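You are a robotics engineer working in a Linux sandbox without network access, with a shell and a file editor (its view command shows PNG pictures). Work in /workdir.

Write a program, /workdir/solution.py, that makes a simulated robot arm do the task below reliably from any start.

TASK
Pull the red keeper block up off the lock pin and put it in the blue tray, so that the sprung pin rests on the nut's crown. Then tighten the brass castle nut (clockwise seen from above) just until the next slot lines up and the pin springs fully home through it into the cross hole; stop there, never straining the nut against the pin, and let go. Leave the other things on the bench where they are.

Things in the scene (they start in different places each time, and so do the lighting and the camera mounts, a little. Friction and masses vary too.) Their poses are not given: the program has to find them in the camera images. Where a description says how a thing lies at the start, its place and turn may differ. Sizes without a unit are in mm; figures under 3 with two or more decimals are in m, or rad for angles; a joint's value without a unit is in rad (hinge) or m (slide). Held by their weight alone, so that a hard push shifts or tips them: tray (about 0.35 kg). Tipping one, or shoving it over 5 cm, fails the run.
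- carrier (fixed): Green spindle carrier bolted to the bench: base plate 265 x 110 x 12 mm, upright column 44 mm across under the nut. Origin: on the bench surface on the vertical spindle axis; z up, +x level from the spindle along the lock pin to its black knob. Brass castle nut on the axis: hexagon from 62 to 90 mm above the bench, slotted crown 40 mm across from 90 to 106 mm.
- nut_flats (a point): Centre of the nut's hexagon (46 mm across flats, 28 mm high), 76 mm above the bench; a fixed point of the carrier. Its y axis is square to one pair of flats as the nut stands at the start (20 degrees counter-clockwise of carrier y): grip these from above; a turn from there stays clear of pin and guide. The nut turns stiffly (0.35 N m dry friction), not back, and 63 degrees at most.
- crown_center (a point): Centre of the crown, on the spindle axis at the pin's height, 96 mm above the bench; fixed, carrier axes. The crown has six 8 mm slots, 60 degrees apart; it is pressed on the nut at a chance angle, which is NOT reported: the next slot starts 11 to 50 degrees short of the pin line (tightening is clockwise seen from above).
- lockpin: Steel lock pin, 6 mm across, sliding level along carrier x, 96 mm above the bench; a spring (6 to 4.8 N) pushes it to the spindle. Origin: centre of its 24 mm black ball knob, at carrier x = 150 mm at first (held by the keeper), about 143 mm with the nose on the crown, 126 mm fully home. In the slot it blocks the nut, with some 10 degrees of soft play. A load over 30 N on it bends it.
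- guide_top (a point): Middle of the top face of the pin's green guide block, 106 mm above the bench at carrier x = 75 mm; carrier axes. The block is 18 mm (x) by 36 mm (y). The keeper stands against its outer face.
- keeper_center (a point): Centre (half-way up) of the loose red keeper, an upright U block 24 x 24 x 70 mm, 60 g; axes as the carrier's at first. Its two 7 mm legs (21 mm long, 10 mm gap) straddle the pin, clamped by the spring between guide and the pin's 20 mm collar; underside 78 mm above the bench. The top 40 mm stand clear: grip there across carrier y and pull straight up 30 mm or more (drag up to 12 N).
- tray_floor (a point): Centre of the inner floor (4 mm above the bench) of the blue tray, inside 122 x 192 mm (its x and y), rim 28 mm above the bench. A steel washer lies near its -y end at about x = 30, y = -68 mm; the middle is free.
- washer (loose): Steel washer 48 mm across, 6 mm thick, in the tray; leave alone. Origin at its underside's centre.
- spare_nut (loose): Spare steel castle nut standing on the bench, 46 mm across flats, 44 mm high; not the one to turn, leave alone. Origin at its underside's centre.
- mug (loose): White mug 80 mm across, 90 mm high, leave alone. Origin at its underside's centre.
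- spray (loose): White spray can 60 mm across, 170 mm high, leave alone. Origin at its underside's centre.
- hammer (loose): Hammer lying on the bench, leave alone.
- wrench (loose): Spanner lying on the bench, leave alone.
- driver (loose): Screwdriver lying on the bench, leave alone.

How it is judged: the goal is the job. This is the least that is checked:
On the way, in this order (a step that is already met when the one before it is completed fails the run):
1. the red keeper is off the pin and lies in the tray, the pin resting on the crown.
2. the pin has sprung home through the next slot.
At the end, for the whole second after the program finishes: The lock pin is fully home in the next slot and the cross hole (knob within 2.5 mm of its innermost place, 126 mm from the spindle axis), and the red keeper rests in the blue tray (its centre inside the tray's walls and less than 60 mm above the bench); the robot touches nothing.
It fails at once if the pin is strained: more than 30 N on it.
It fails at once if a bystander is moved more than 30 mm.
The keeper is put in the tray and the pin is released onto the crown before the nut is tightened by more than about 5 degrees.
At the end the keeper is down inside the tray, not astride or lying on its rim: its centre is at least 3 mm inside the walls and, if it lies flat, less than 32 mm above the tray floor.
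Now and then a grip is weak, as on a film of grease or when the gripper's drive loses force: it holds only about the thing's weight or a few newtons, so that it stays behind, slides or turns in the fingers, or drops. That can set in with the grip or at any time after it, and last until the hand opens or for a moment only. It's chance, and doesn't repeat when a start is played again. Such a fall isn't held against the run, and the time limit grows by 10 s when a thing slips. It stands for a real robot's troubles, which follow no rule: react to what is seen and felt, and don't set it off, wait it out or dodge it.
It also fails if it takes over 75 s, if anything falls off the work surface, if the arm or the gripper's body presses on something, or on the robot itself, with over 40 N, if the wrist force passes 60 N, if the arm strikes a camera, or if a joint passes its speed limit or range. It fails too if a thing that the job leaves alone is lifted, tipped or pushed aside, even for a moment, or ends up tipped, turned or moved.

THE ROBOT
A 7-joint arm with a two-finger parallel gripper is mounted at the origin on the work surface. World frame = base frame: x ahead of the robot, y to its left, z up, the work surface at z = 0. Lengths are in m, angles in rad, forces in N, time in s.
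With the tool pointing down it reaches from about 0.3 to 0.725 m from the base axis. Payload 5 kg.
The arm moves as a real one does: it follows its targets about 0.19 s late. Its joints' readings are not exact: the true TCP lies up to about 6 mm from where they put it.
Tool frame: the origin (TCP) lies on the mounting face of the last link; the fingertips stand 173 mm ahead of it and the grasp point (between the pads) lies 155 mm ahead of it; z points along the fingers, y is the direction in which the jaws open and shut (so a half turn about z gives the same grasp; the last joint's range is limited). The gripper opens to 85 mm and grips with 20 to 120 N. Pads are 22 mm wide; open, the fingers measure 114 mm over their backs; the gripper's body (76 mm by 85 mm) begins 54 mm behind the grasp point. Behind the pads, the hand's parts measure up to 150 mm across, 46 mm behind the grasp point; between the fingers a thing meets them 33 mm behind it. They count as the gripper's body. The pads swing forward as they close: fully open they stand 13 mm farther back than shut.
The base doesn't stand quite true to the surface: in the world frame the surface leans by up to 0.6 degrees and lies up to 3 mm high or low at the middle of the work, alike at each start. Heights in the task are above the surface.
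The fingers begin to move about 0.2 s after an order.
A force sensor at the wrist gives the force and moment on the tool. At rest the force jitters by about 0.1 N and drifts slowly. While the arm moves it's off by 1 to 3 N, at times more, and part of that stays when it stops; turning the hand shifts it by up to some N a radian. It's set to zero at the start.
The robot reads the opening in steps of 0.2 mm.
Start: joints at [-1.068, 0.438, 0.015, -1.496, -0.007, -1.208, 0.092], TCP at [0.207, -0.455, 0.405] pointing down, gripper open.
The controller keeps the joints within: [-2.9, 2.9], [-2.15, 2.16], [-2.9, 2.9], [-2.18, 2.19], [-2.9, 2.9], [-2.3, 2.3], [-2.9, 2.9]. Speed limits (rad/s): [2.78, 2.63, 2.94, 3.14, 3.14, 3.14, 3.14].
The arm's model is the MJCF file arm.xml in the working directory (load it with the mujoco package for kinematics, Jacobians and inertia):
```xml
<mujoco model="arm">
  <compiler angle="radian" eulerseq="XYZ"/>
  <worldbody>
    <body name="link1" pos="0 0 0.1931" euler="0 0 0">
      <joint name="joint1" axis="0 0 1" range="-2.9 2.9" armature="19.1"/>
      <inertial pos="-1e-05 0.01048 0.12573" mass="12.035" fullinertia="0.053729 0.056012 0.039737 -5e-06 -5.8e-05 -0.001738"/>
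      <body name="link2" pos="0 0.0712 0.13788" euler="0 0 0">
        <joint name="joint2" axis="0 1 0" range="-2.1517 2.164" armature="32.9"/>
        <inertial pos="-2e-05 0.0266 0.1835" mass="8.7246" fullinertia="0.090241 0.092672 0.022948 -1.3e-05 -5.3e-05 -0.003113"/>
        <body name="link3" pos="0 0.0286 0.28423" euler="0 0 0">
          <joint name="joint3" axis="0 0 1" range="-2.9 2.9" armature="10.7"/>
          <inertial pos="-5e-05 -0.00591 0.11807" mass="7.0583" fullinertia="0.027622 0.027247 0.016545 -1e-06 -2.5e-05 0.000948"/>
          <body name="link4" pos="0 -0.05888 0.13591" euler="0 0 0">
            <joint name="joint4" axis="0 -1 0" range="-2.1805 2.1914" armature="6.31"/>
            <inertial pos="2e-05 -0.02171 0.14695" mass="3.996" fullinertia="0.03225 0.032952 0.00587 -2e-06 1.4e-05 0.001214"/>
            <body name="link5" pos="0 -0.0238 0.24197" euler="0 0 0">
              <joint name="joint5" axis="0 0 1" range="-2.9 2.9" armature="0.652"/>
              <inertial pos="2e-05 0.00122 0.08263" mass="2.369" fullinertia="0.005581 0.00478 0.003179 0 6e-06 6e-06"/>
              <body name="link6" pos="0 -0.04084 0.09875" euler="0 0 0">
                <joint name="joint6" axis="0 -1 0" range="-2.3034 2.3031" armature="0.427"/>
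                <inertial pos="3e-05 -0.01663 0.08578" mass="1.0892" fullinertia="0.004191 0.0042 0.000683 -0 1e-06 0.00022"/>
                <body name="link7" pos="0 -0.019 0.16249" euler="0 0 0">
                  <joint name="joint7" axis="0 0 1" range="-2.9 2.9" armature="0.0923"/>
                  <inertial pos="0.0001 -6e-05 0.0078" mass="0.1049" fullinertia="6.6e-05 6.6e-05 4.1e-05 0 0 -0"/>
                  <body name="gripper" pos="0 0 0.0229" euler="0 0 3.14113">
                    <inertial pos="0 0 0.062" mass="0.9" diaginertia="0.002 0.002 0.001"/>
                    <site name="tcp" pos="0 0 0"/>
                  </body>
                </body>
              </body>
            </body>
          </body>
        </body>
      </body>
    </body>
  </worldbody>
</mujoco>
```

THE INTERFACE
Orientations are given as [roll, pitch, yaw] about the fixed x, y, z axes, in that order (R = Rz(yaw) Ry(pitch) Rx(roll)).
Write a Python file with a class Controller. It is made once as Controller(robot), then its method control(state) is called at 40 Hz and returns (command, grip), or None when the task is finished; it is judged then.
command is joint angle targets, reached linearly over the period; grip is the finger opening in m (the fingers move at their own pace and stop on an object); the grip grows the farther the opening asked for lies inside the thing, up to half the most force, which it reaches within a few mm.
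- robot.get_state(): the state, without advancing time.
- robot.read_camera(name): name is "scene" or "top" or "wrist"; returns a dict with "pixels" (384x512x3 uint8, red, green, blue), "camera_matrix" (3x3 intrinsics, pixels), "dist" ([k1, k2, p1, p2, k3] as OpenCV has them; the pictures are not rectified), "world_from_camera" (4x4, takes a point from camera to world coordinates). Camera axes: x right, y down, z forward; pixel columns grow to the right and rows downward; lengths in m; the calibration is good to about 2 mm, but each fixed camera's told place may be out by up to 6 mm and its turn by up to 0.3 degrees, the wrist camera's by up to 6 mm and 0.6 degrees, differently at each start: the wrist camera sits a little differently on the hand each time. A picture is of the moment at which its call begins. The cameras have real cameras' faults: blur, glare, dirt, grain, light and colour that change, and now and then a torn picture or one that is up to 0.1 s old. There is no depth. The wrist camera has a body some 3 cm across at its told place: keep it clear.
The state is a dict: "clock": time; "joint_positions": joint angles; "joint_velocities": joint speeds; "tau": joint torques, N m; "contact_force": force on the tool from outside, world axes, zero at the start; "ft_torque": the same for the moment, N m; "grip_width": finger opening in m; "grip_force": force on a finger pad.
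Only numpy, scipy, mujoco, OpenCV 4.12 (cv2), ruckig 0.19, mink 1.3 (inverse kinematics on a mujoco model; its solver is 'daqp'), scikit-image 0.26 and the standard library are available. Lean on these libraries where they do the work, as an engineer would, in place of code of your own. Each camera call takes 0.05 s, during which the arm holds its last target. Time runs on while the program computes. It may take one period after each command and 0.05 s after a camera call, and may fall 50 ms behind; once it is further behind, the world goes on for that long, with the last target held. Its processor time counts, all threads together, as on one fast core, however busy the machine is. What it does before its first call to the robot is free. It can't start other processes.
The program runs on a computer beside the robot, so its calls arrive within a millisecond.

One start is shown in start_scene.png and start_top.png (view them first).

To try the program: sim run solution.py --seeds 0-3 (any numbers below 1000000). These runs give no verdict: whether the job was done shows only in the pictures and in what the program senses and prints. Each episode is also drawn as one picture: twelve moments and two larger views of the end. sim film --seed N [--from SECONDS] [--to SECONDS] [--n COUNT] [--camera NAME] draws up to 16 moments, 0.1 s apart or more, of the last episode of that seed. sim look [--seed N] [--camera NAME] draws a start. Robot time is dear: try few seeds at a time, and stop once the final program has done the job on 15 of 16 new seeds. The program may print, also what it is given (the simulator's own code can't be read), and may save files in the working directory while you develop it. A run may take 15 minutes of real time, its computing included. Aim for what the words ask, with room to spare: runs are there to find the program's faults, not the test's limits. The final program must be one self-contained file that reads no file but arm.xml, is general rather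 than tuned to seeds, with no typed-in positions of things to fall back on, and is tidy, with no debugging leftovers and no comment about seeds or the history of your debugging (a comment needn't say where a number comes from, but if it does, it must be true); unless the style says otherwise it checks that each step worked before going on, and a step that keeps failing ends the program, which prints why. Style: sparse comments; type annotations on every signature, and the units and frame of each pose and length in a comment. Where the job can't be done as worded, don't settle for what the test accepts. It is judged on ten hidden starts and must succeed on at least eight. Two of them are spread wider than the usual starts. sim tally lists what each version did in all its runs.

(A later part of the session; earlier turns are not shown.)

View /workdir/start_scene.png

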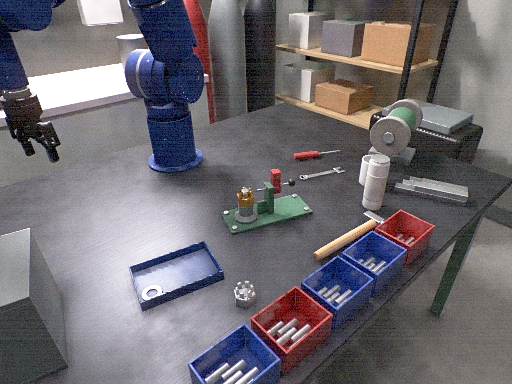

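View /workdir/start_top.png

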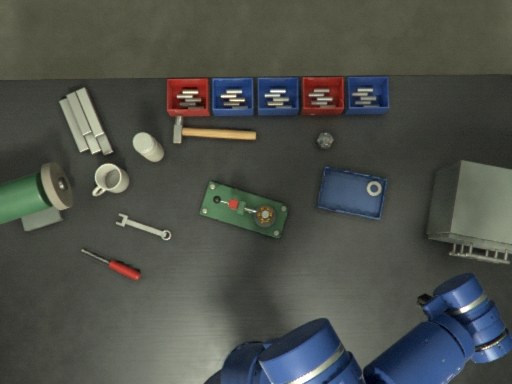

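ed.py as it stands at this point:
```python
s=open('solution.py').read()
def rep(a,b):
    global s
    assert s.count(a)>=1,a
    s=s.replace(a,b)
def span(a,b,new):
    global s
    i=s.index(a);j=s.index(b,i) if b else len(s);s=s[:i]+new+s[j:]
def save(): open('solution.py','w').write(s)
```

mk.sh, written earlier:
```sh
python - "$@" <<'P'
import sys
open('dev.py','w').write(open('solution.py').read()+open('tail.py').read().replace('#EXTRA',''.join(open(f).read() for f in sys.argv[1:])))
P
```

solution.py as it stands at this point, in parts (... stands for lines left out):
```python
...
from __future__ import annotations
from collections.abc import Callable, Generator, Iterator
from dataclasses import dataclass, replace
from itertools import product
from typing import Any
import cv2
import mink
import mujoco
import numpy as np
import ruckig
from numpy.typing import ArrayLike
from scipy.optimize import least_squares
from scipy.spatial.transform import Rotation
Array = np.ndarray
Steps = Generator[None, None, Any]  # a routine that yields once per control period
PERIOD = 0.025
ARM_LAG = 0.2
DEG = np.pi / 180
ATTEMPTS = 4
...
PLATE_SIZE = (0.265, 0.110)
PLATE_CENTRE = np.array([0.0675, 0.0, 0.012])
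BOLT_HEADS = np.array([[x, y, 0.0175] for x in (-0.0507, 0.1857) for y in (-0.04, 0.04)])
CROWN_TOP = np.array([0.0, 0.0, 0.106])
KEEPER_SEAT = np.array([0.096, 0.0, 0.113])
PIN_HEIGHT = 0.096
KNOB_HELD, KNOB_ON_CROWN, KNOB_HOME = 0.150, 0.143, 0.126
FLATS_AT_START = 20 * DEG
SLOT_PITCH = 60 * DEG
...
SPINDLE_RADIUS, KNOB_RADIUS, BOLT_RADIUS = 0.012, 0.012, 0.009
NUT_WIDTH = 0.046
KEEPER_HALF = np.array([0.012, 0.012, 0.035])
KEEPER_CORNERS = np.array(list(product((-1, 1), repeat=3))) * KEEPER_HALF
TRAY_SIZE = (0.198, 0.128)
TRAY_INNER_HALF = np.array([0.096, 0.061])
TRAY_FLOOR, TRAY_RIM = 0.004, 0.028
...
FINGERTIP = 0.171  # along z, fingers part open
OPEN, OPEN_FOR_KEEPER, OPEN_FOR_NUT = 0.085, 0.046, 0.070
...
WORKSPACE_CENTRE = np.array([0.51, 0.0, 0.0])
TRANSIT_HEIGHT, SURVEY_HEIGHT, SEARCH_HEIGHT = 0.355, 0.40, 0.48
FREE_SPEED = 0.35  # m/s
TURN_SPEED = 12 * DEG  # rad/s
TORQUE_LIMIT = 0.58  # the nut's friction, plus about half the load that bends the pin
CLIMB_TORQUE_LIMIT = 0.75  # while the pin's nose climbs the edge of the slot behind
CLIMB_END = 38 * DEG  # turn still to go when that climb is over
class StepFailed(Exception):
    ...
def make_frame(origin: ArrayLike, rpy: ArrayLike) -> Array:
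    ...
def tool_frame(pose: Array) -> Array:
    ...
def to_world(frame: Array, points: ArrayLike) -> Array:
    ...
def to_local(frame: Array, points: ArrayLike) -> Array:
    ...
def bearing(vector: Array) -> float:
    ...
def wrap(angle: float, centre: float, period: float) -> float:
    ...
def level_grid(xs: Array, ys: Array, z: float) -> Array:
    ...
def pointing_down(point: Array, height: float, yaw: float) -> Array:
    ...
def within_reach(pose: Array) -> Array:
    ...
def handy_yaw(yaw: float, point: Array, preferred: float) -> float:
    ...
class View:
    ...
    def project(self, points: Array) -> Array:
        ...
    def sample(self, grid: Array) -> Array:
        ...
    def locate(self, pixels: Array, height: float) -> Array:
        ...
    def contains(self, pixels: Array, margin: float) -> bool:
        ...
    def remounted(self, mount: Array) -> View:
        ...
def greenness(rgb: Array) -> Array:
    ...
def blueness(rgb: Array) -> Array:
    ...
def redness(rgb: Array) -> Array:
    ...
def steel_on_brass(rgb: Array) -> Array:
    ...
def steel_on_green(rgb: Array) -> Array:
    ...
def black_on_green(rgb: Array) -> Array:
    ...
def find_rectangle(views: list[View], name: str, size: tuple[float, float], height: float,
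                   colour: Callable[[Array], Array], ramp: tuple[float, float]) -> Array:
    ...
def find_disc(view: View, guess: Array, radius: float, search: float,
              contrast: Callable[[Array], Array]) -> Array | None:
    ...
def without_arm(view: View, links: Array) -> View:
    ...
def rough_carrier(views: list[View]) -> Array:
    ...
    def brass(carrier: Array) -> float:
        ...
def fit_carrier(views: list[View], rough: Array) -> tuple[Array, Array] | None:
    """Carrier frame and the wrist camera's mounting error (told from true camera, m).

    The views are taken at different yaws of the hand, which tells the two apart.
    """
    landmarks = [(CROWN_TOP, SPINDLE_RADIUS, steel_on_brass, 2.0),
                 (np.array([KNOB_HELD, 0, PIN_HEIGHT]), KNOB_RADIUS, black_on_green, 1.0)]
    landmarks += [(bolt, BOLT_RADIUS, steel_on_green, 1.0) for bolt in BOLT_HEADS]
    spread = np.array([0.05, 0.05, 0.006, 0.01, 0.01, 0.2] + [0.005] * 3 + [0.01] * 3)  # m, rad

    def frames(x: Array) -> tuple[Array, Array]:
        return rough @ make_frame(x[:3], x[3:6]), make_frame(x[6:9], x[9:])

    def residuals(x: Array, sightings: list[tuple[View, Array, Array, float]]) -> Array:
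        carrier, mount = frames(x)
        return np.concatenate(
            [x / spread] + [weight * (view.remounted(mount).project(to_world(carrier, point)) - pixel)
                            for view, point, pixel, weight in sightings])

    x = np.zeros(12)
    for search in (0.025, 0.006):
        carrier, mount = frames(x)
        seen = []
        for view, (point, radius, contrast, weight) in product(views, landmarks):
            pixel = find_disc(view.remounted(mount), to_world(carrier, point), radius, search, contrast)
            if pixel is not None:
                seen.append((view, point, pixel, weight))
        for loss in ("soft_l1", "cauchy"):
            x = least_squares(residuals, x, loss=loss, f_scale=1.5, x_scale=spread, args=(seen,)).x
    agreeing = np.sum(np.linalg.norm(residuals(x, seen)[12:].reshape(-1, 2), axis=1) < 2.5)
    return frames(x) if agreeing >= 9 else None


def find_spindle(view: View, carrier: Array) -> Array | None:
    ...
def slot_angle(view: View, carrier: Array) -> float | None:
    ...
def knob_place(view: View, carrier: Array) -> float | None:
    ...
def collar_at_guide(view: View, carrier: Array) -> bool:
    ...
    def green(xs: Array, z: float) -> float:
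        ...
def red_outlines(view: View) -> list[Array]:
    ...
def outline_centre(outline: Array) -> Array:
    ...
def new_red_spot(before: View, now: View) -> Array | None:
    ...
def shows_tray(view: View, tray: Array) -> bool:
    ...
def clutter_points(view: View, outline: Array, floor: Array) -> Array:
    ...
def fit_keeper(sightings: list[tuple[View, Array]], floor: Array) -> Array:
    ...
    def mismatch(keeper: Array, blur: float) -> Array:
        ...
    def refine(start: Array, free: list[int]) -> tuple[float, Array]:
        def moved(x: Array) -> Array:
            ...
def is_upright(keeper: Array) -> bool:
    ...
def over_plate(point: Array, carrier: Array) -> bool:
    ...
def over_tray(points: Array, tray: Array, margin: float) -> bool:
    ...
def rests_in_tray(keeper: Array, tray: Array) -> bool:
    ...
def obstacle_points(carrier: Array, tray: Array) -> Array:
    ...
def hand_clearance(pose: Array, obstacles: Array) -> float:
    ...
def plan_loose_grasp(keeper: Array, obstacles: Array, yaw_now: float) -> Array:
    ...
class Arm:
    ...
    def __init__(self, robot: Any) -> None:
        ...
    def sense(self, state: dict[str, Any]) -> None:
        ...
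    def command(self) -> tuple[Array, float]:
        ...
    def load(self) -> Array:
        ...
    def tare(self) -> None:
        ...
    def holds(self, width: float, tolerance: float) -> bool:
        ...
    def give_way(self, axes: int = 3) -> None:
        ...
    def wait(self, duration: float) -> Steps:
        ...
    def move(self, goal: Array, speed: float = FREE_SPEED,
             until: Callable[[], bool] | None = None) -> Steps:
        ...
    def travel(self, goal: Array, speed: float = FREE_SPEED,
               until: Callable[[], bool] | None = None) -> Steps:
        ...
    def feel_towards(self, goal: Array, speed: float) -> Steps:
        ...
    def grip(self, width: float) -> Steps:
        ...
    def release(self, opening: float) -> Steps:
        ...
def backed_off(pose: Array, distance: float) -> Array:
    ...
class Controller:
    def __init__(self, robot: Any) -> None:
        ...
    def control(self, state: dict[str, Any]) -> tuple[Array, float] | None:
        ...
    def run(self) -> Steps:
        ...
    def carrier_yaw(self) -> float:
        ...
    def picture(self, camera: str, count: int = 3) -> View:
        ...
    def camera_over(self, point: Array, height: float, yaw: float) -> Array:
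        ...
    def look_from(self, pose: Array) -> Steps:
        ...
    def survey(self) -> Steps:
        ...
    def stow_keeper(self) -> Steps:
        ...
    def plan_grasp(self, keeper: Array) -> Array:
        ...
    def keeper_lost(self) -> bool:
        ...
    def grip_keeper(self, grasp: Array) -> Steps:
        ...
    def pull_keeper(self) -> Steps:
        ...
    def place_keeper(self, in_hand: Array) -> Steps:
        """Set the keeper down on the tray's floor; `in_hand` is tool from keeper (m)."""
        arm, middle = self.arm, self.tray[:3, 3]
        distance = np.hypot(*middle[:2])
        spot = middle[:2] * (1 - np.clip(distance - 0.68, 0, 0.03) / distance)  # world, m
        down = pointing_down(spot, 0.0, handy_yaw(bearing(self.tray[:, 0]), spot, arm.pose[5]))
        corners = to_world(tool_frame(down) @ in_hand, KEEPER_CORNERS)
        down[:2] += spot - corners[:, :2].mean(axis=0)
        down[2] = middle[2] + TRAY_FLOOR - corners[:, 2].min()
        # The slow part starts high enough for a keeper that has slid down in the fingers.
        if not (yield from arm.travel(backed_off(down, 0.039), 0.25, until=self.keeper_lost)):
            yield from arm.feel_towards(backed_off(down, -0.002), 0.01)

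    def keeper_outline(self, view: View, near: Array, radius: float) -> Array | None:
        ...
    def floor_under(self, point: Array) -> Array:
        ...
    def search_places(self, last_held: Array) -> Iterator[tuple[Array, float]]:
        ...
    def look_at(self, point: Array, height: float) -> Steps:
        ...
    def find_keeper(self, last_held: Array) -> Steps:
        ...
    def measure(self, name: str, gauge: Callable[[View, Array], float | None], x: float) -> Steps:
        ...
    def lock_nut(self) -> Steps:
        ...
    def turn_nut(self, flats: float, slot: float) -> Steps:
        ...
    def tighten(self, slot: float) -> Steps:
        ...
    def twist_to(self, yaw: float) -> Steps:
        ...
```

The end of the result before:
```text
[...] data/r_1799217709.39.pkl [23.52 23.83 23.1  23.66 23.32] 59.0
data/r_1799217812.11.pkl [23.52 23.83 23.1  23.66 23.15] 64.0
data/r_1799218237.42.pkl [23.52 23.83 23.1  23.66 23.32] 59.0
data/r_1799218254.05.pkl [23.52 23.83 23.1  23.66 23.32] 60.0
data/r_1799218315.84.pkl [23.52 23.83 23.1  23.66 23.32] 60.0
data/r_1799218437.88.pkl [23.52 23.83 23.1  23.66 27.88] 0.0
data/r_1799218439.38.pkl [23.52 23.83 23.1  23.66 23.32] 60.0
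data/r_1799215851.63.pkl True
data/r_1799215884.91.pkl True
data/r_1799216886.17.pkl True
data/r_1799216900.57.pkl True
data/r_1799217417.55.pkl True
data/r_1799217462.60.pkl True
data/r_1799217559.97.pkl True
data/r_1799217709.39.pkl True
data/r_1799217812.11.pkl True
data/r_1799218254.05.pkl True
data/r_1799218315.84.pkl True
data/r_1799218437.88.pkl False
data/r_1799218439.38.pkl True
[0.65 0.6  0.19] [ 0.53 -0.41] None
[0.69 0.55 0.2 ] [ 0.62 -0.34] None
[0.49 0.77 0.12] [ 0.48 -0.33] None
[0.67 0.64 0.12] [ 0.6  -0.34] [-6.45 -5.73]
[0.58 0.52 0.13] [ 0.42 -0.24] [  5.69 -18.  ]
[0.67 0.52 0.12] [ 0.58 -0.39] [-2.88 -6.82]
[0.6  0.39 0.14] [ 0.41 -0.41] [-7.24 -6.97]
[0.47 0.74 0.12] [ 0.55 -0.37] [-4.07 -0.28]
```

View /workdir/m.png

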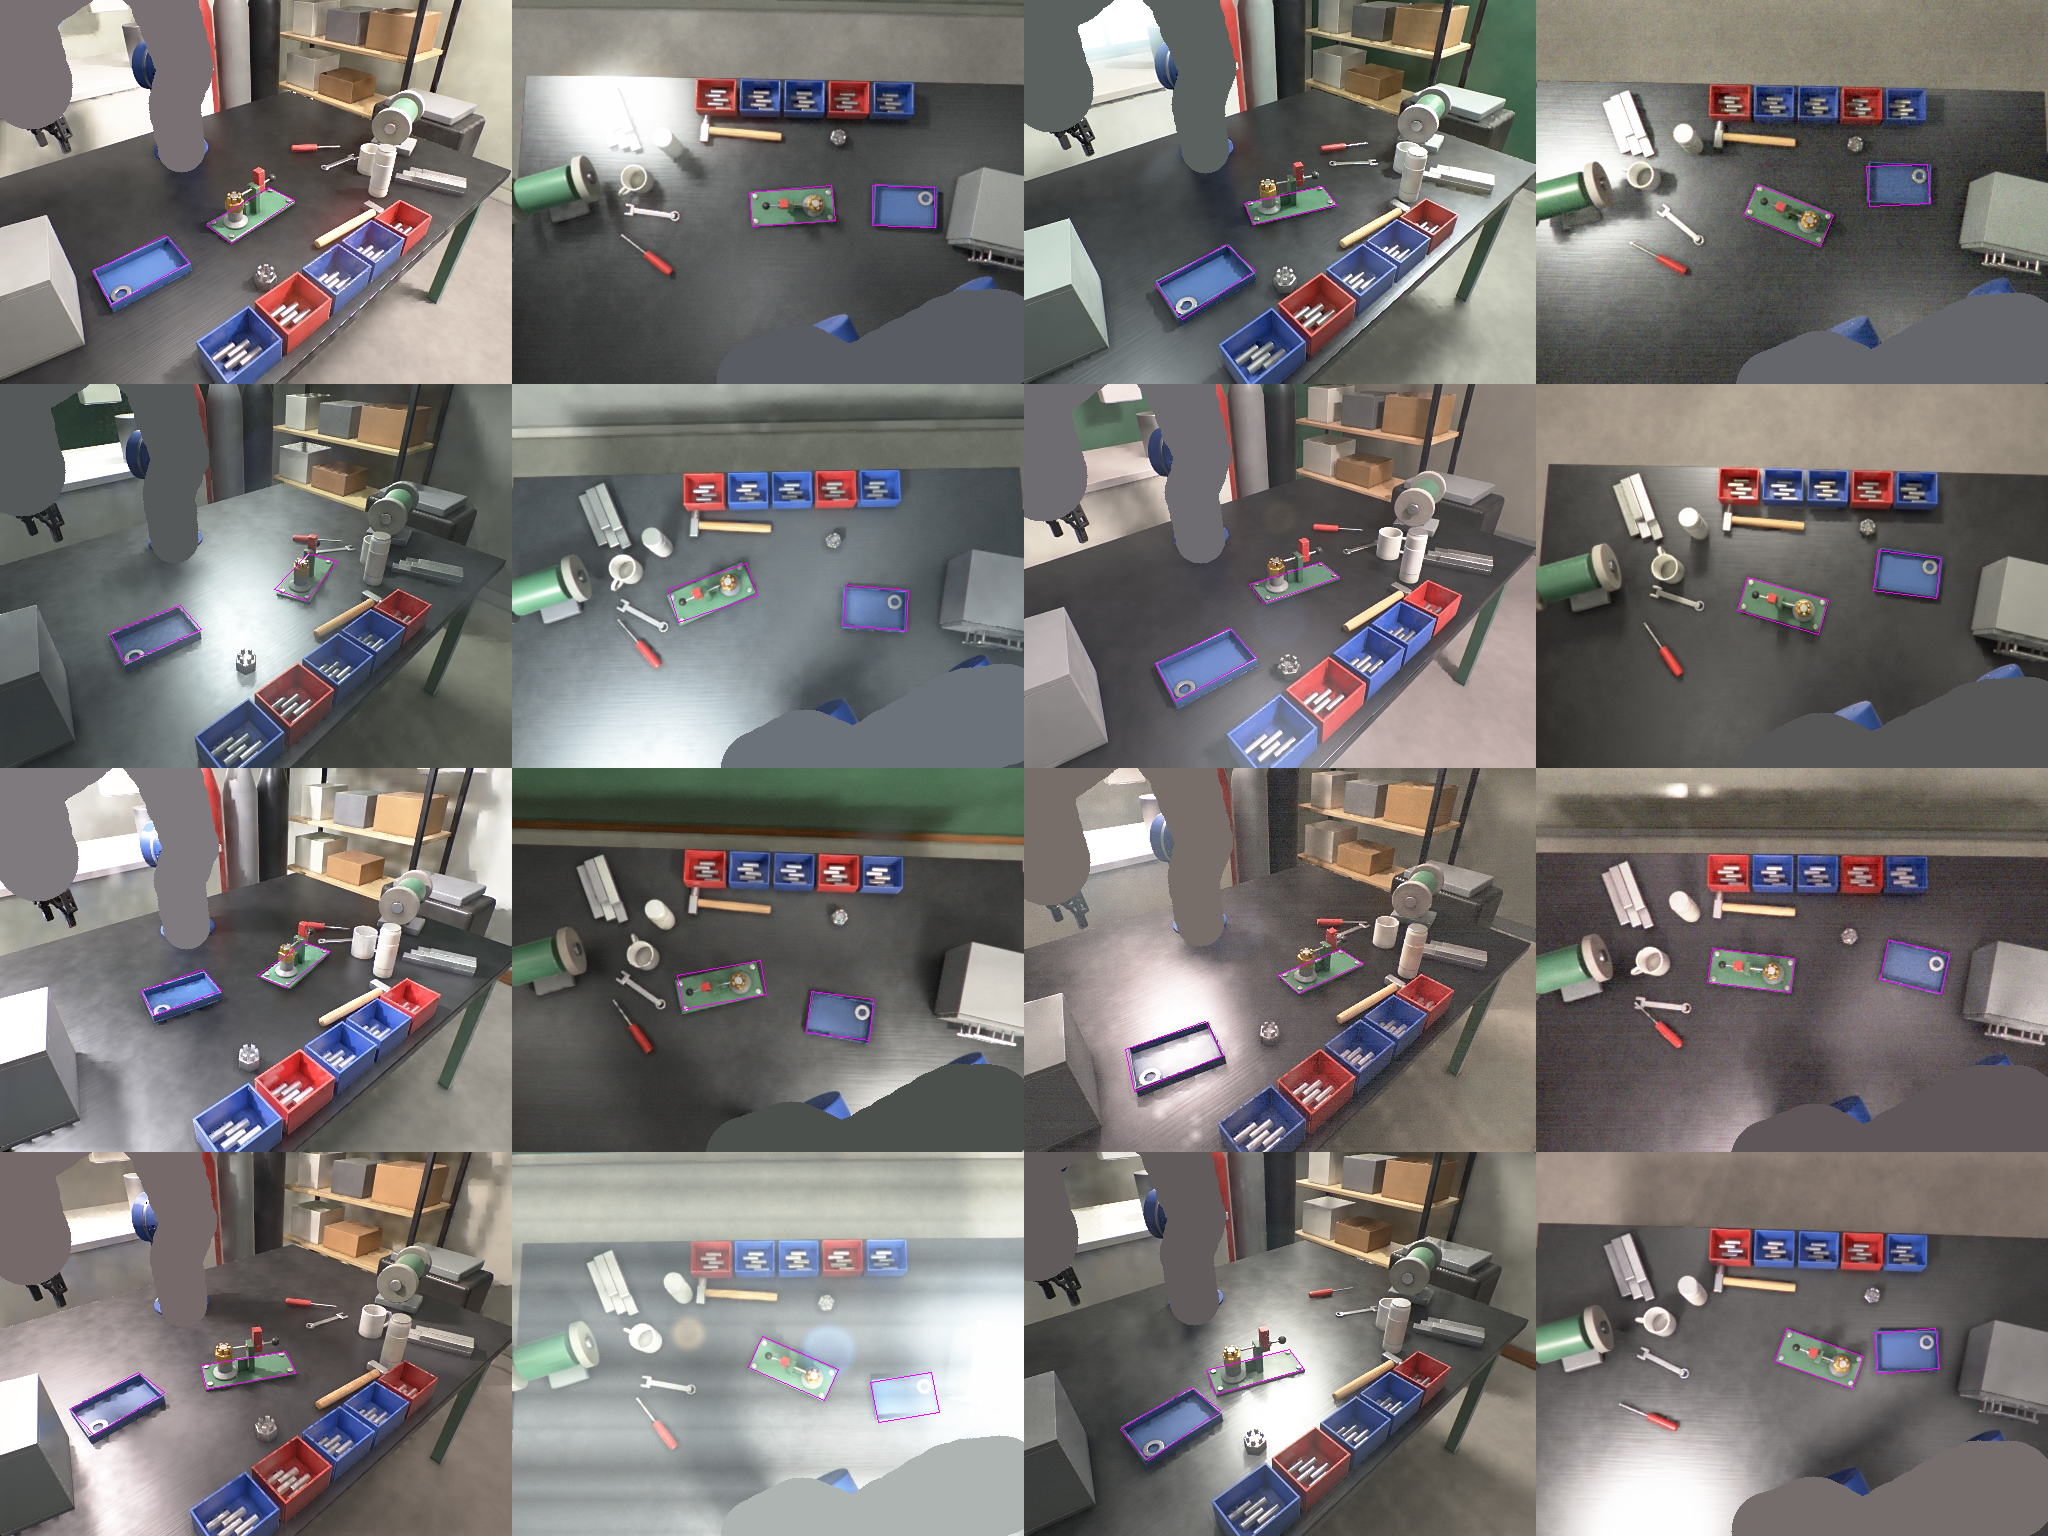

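```bash
cd /workdir; python - <<'E'
from ed import *
rep("    for search in (0.025, 0.006):","    for wanted, search in ((landmarks[:1], 0.045), (landmarks, 0.025), (landmarks, 0.006)):")
rep("in product(views, landmarks):","in product(views, wanted):")
rep('''until=self.keeper_lost)):
''','''until=self.keeper_lost)):
            yield from arm.wait(ARM_LAG)
            arm.opening = 2 * KEEPER_HALF[1] - 0.0006  # a light hold cushions the touch-down
''')
save()
E
sh mk.sh x_drop.py; sim run dev.py --seeds 6-8 | tee out.txt; sh mk.sh; sim run dev.py --seeds 11 | tee -a out.txt
```

```text
seed 6: ran (64.16 s, 1.78 s of it while the program computed)
  peaks (forces smoothed over 0.04 s; joint_speed as a share of its limit): {'wrist_N': 10.03, 'joint_speed': 0.54}
  printed:
    0.3-7.8 survey F3 T0.02 (array([0.5551, 0.0629, 0.0028]), 83.8, array([ 0.5774, -0.3946]))
    7.8-12.6 grip_keeper F4 T0.01 (np.True_, array([0., 0.]))
    12.6-14.2 pull_keeper F10 T0.01 True
    forced drop at 0.001
    14.2-15.2 place_keeper F1 T0.02 LOST
    15.7-20.0 find_keeper F2 T0.03 (array([ 0.6154, -0.0015,  0.012 ]), array([ 0.1596, -0.1354,  0.0105]), 0.0)
    The keeper is not in the tray yet.
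    20.0-27.5 grip_keeper F9 T0.17 (np.True_, array([-0.5,  0. ]))
    27.5-29.1 pull_keeper F9 T0.16 False
    30.4-34.1 find_keeper F2 T0.02 (array([ 0.6179, -0.0031,  0.012 ]), array([ 0.1619, -0.1372,  0.0104]), 0.0)
    The keeper is not in the tray yet.
    34.1-41.8 grip_keeper F9 T0.21 (np.True_, array([-0.5,  0. ]))
    41.8-43.3 pull_keeper F9 T0.19 False
    44.6-48.3 find_keeper F2 T0.02 (array([ 0.6197, -0.0056,  0.012 ]), array([ 0.1634, -0.1399,  0.0104]), 0.0)
    The keeper is not in the tray yet.
    48.3-56.0 grip_keeper F9 T0.19 (np.True_, array([-0.5,  0. ]))
    56.0-57.5 pull_keeper F9 T0.19 False
    58.8-62.5 find_keeper F2 T0.00 (array([ 0.6217, -0.0085,  0.012 ]), array([ 0.1651, -0.1431,  0.0104]), 0.0)
    The keeper is not in the tray yet.
    Stopped: the keeper could not be brought into the tray.
    data/r_1799219380.00.pkl
seed 7: ran (55.33 s, 1.43 s of it while the program computed)
  peaks (forces smoothed over 0.04 s; joint_speed as a share of its limit): {'wrist_N': 35.41, 'joint_speed': 0.5}
  printed:
    0.3-8.0 survey F3 T0.02 (array([ 0.4832, -0.0099,  0.0008]), 76.4, array([ 0.603 , -0.3396]))
    8.0-12.7 grip_keeper F8 T0.03 (np.True_, array([0., 0.]))
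    12.7-14.3 pull_keeper F15 T0.01 True
    forced drop at 0.04
    14.3-15.5 place_keeper F2 T0.02 LOST
    16.1-20.4 find_keeper F2 T0.02 (array([ 0.3339, -0.08  ,  0.012 ]), array([ 0.049 , -0.2291,  0.0124]), 0.0)
    The keeper is not in the tray yet.
    20.4-27.5 grip_keeper F11 T0.02 (np.True_, array([0., 0.]))
    27.5-29.1 pull_keeper F12 T0.01 True
    29.1-37.5 place_keeper F26 T0.01 0.1888
    38.0-40.1 find_keeper F2 T0.00 (array([0.0049, 0.0115, 0.016 ]), array([-0.2891, -0.1816,  0.0165]), 0.0)
    40.1-42.1 measure F3 T0.00 ('slots', 19.0)
    42.1-43.7 measure F2 T0.00 ('knob', 144.6)
    48.4-51.1 twist_to F35 T0.35 (True, 0.045460999999999994)
    51.8-53.9 measure F2 T0.01 ('knob', 126.1)
    Done: keeper in the tray, pin home (knob at 126.1 mm).
    data/r_1799219347.12.pkl
seed 8: ran (68.68 s, 1.83 s of it while the program computed)
  peaks (forces smoothed over 0.04 s; joint_speed as a share of its limit): {'wrist_N': 22.16, 'joint_speed': 0.5}
  printed:
    0.3-8.0 survey F4 T0.02 (array([0.5145, 0.0863, 0.0012]), 104.8, array([ 0.4164, -0.2395]))
    8.0-12.9 grip_keeper F8 T0.07 (np.True_, array([0., 0.]))
    12.9-14.5 pull_keeper F9 T0.09 True
    forced drop at 0.16
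    14.5-16.3 place_keeper F2 T0.01 LOST
    16.8-19.4 find_keeper F2 T0.00 (array([0.1527, 0.0159, 0.012 ]), array([-0.1415,  0.1386,  0.0136]), 0.0)
    The keeper is not in the tray yet.
    19.4-26.9 grip_keeper F2 T0.01 (np.True_, array([0., 0.]))
    26.9-28.4 pull_keeper F1 T0.01 False
    29.0-32.2 find_keeper F2 T0.01 (array([0.1521, 0.0165, 0.012 ]), array([-0.1418,  0.1393,  0.0136]), 0.0)
    The keeper is not in the tray yet.
    32.2-39.3 grip_keeper F16 T0.01 (np.True_, array([0., 0.]))
    39.3-40.9 pull_keeper F2 T0.02 True
    40.9-48.4 place_keeper F11 T0.03 0.192
    48.9-51.0 find_keeper F2 T0.02 (array([ 0.0023, -0.0013,  0.016 ]), array([-0.2882,  0.1759,  0.0185]), 0.0)
    51.0-53.0 measure F2 T0.03 ('slots', 46.3)
    53.0-54.6 measure F2 T0.04 ('knob', 144.1)
    59.3-64.3 twist_to F22 T0.45 (True, 0.045460999999999994)
    65.0-67.2 measure F2 T0.00 ('knob', 126.5)
    Done: keeper in the tray, pin home (knob at 126.5 mm).
    data/r_1799219383.79.pkl
seed 6 drawn, picture: /workdir/pics/film_24_6.png
seed 7 drawn, picture: /workdir/pics/film_24_7.png
seed 8 drawn, picture: /workdir/pics/film_24_8.png
3 run
seed 11: ran (36.37 s, 0.99 s of it while the program computed)
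  peaks (forces smoothed over 0.04 s; joint_speed as a share of its limit): {'wrist_N': 23.87, 'joint_speed': 0.55}
  printed:
    0.3-7.5 survey F2 T0.01 (array([ 0.4889, -0.1156, -0.0002]), 65.7, array([ 0.4133, -0.4122]))
    7.5-12.2 grip_keeper F5 T0.05 (np.True_, array([0., 0.]))
    12.2-13.8 pull_keeper F7 T0.09 True
    13.8-19.1 place_keeper F25 T0.01 0.2399
    19.6-21.6 find_keeper F2 T0.00 (array([-0.001 ,  0.0004,  0.039 ]), array([-0.3024, -0.0537,  0.0393]), 1.0)
    21.6-23.6 measure F2 T0.01 ('slots', 14.2)
    23.6-25.2 measure F2 T0.01 ('knob', 143.8)
    29.8-32.1 twist_to F24 T0.36 (True, 0.04563)
    32.8-34.9 measure F2 T0.01 ('knob', 126.3)
    Done: keeper in the tray, pin home (knob at 126.3 mm).
    data/r_1799219487.97.pkl
seed 11 drawn, picture: /workdir/pics/film_25_11.png
1 run
```

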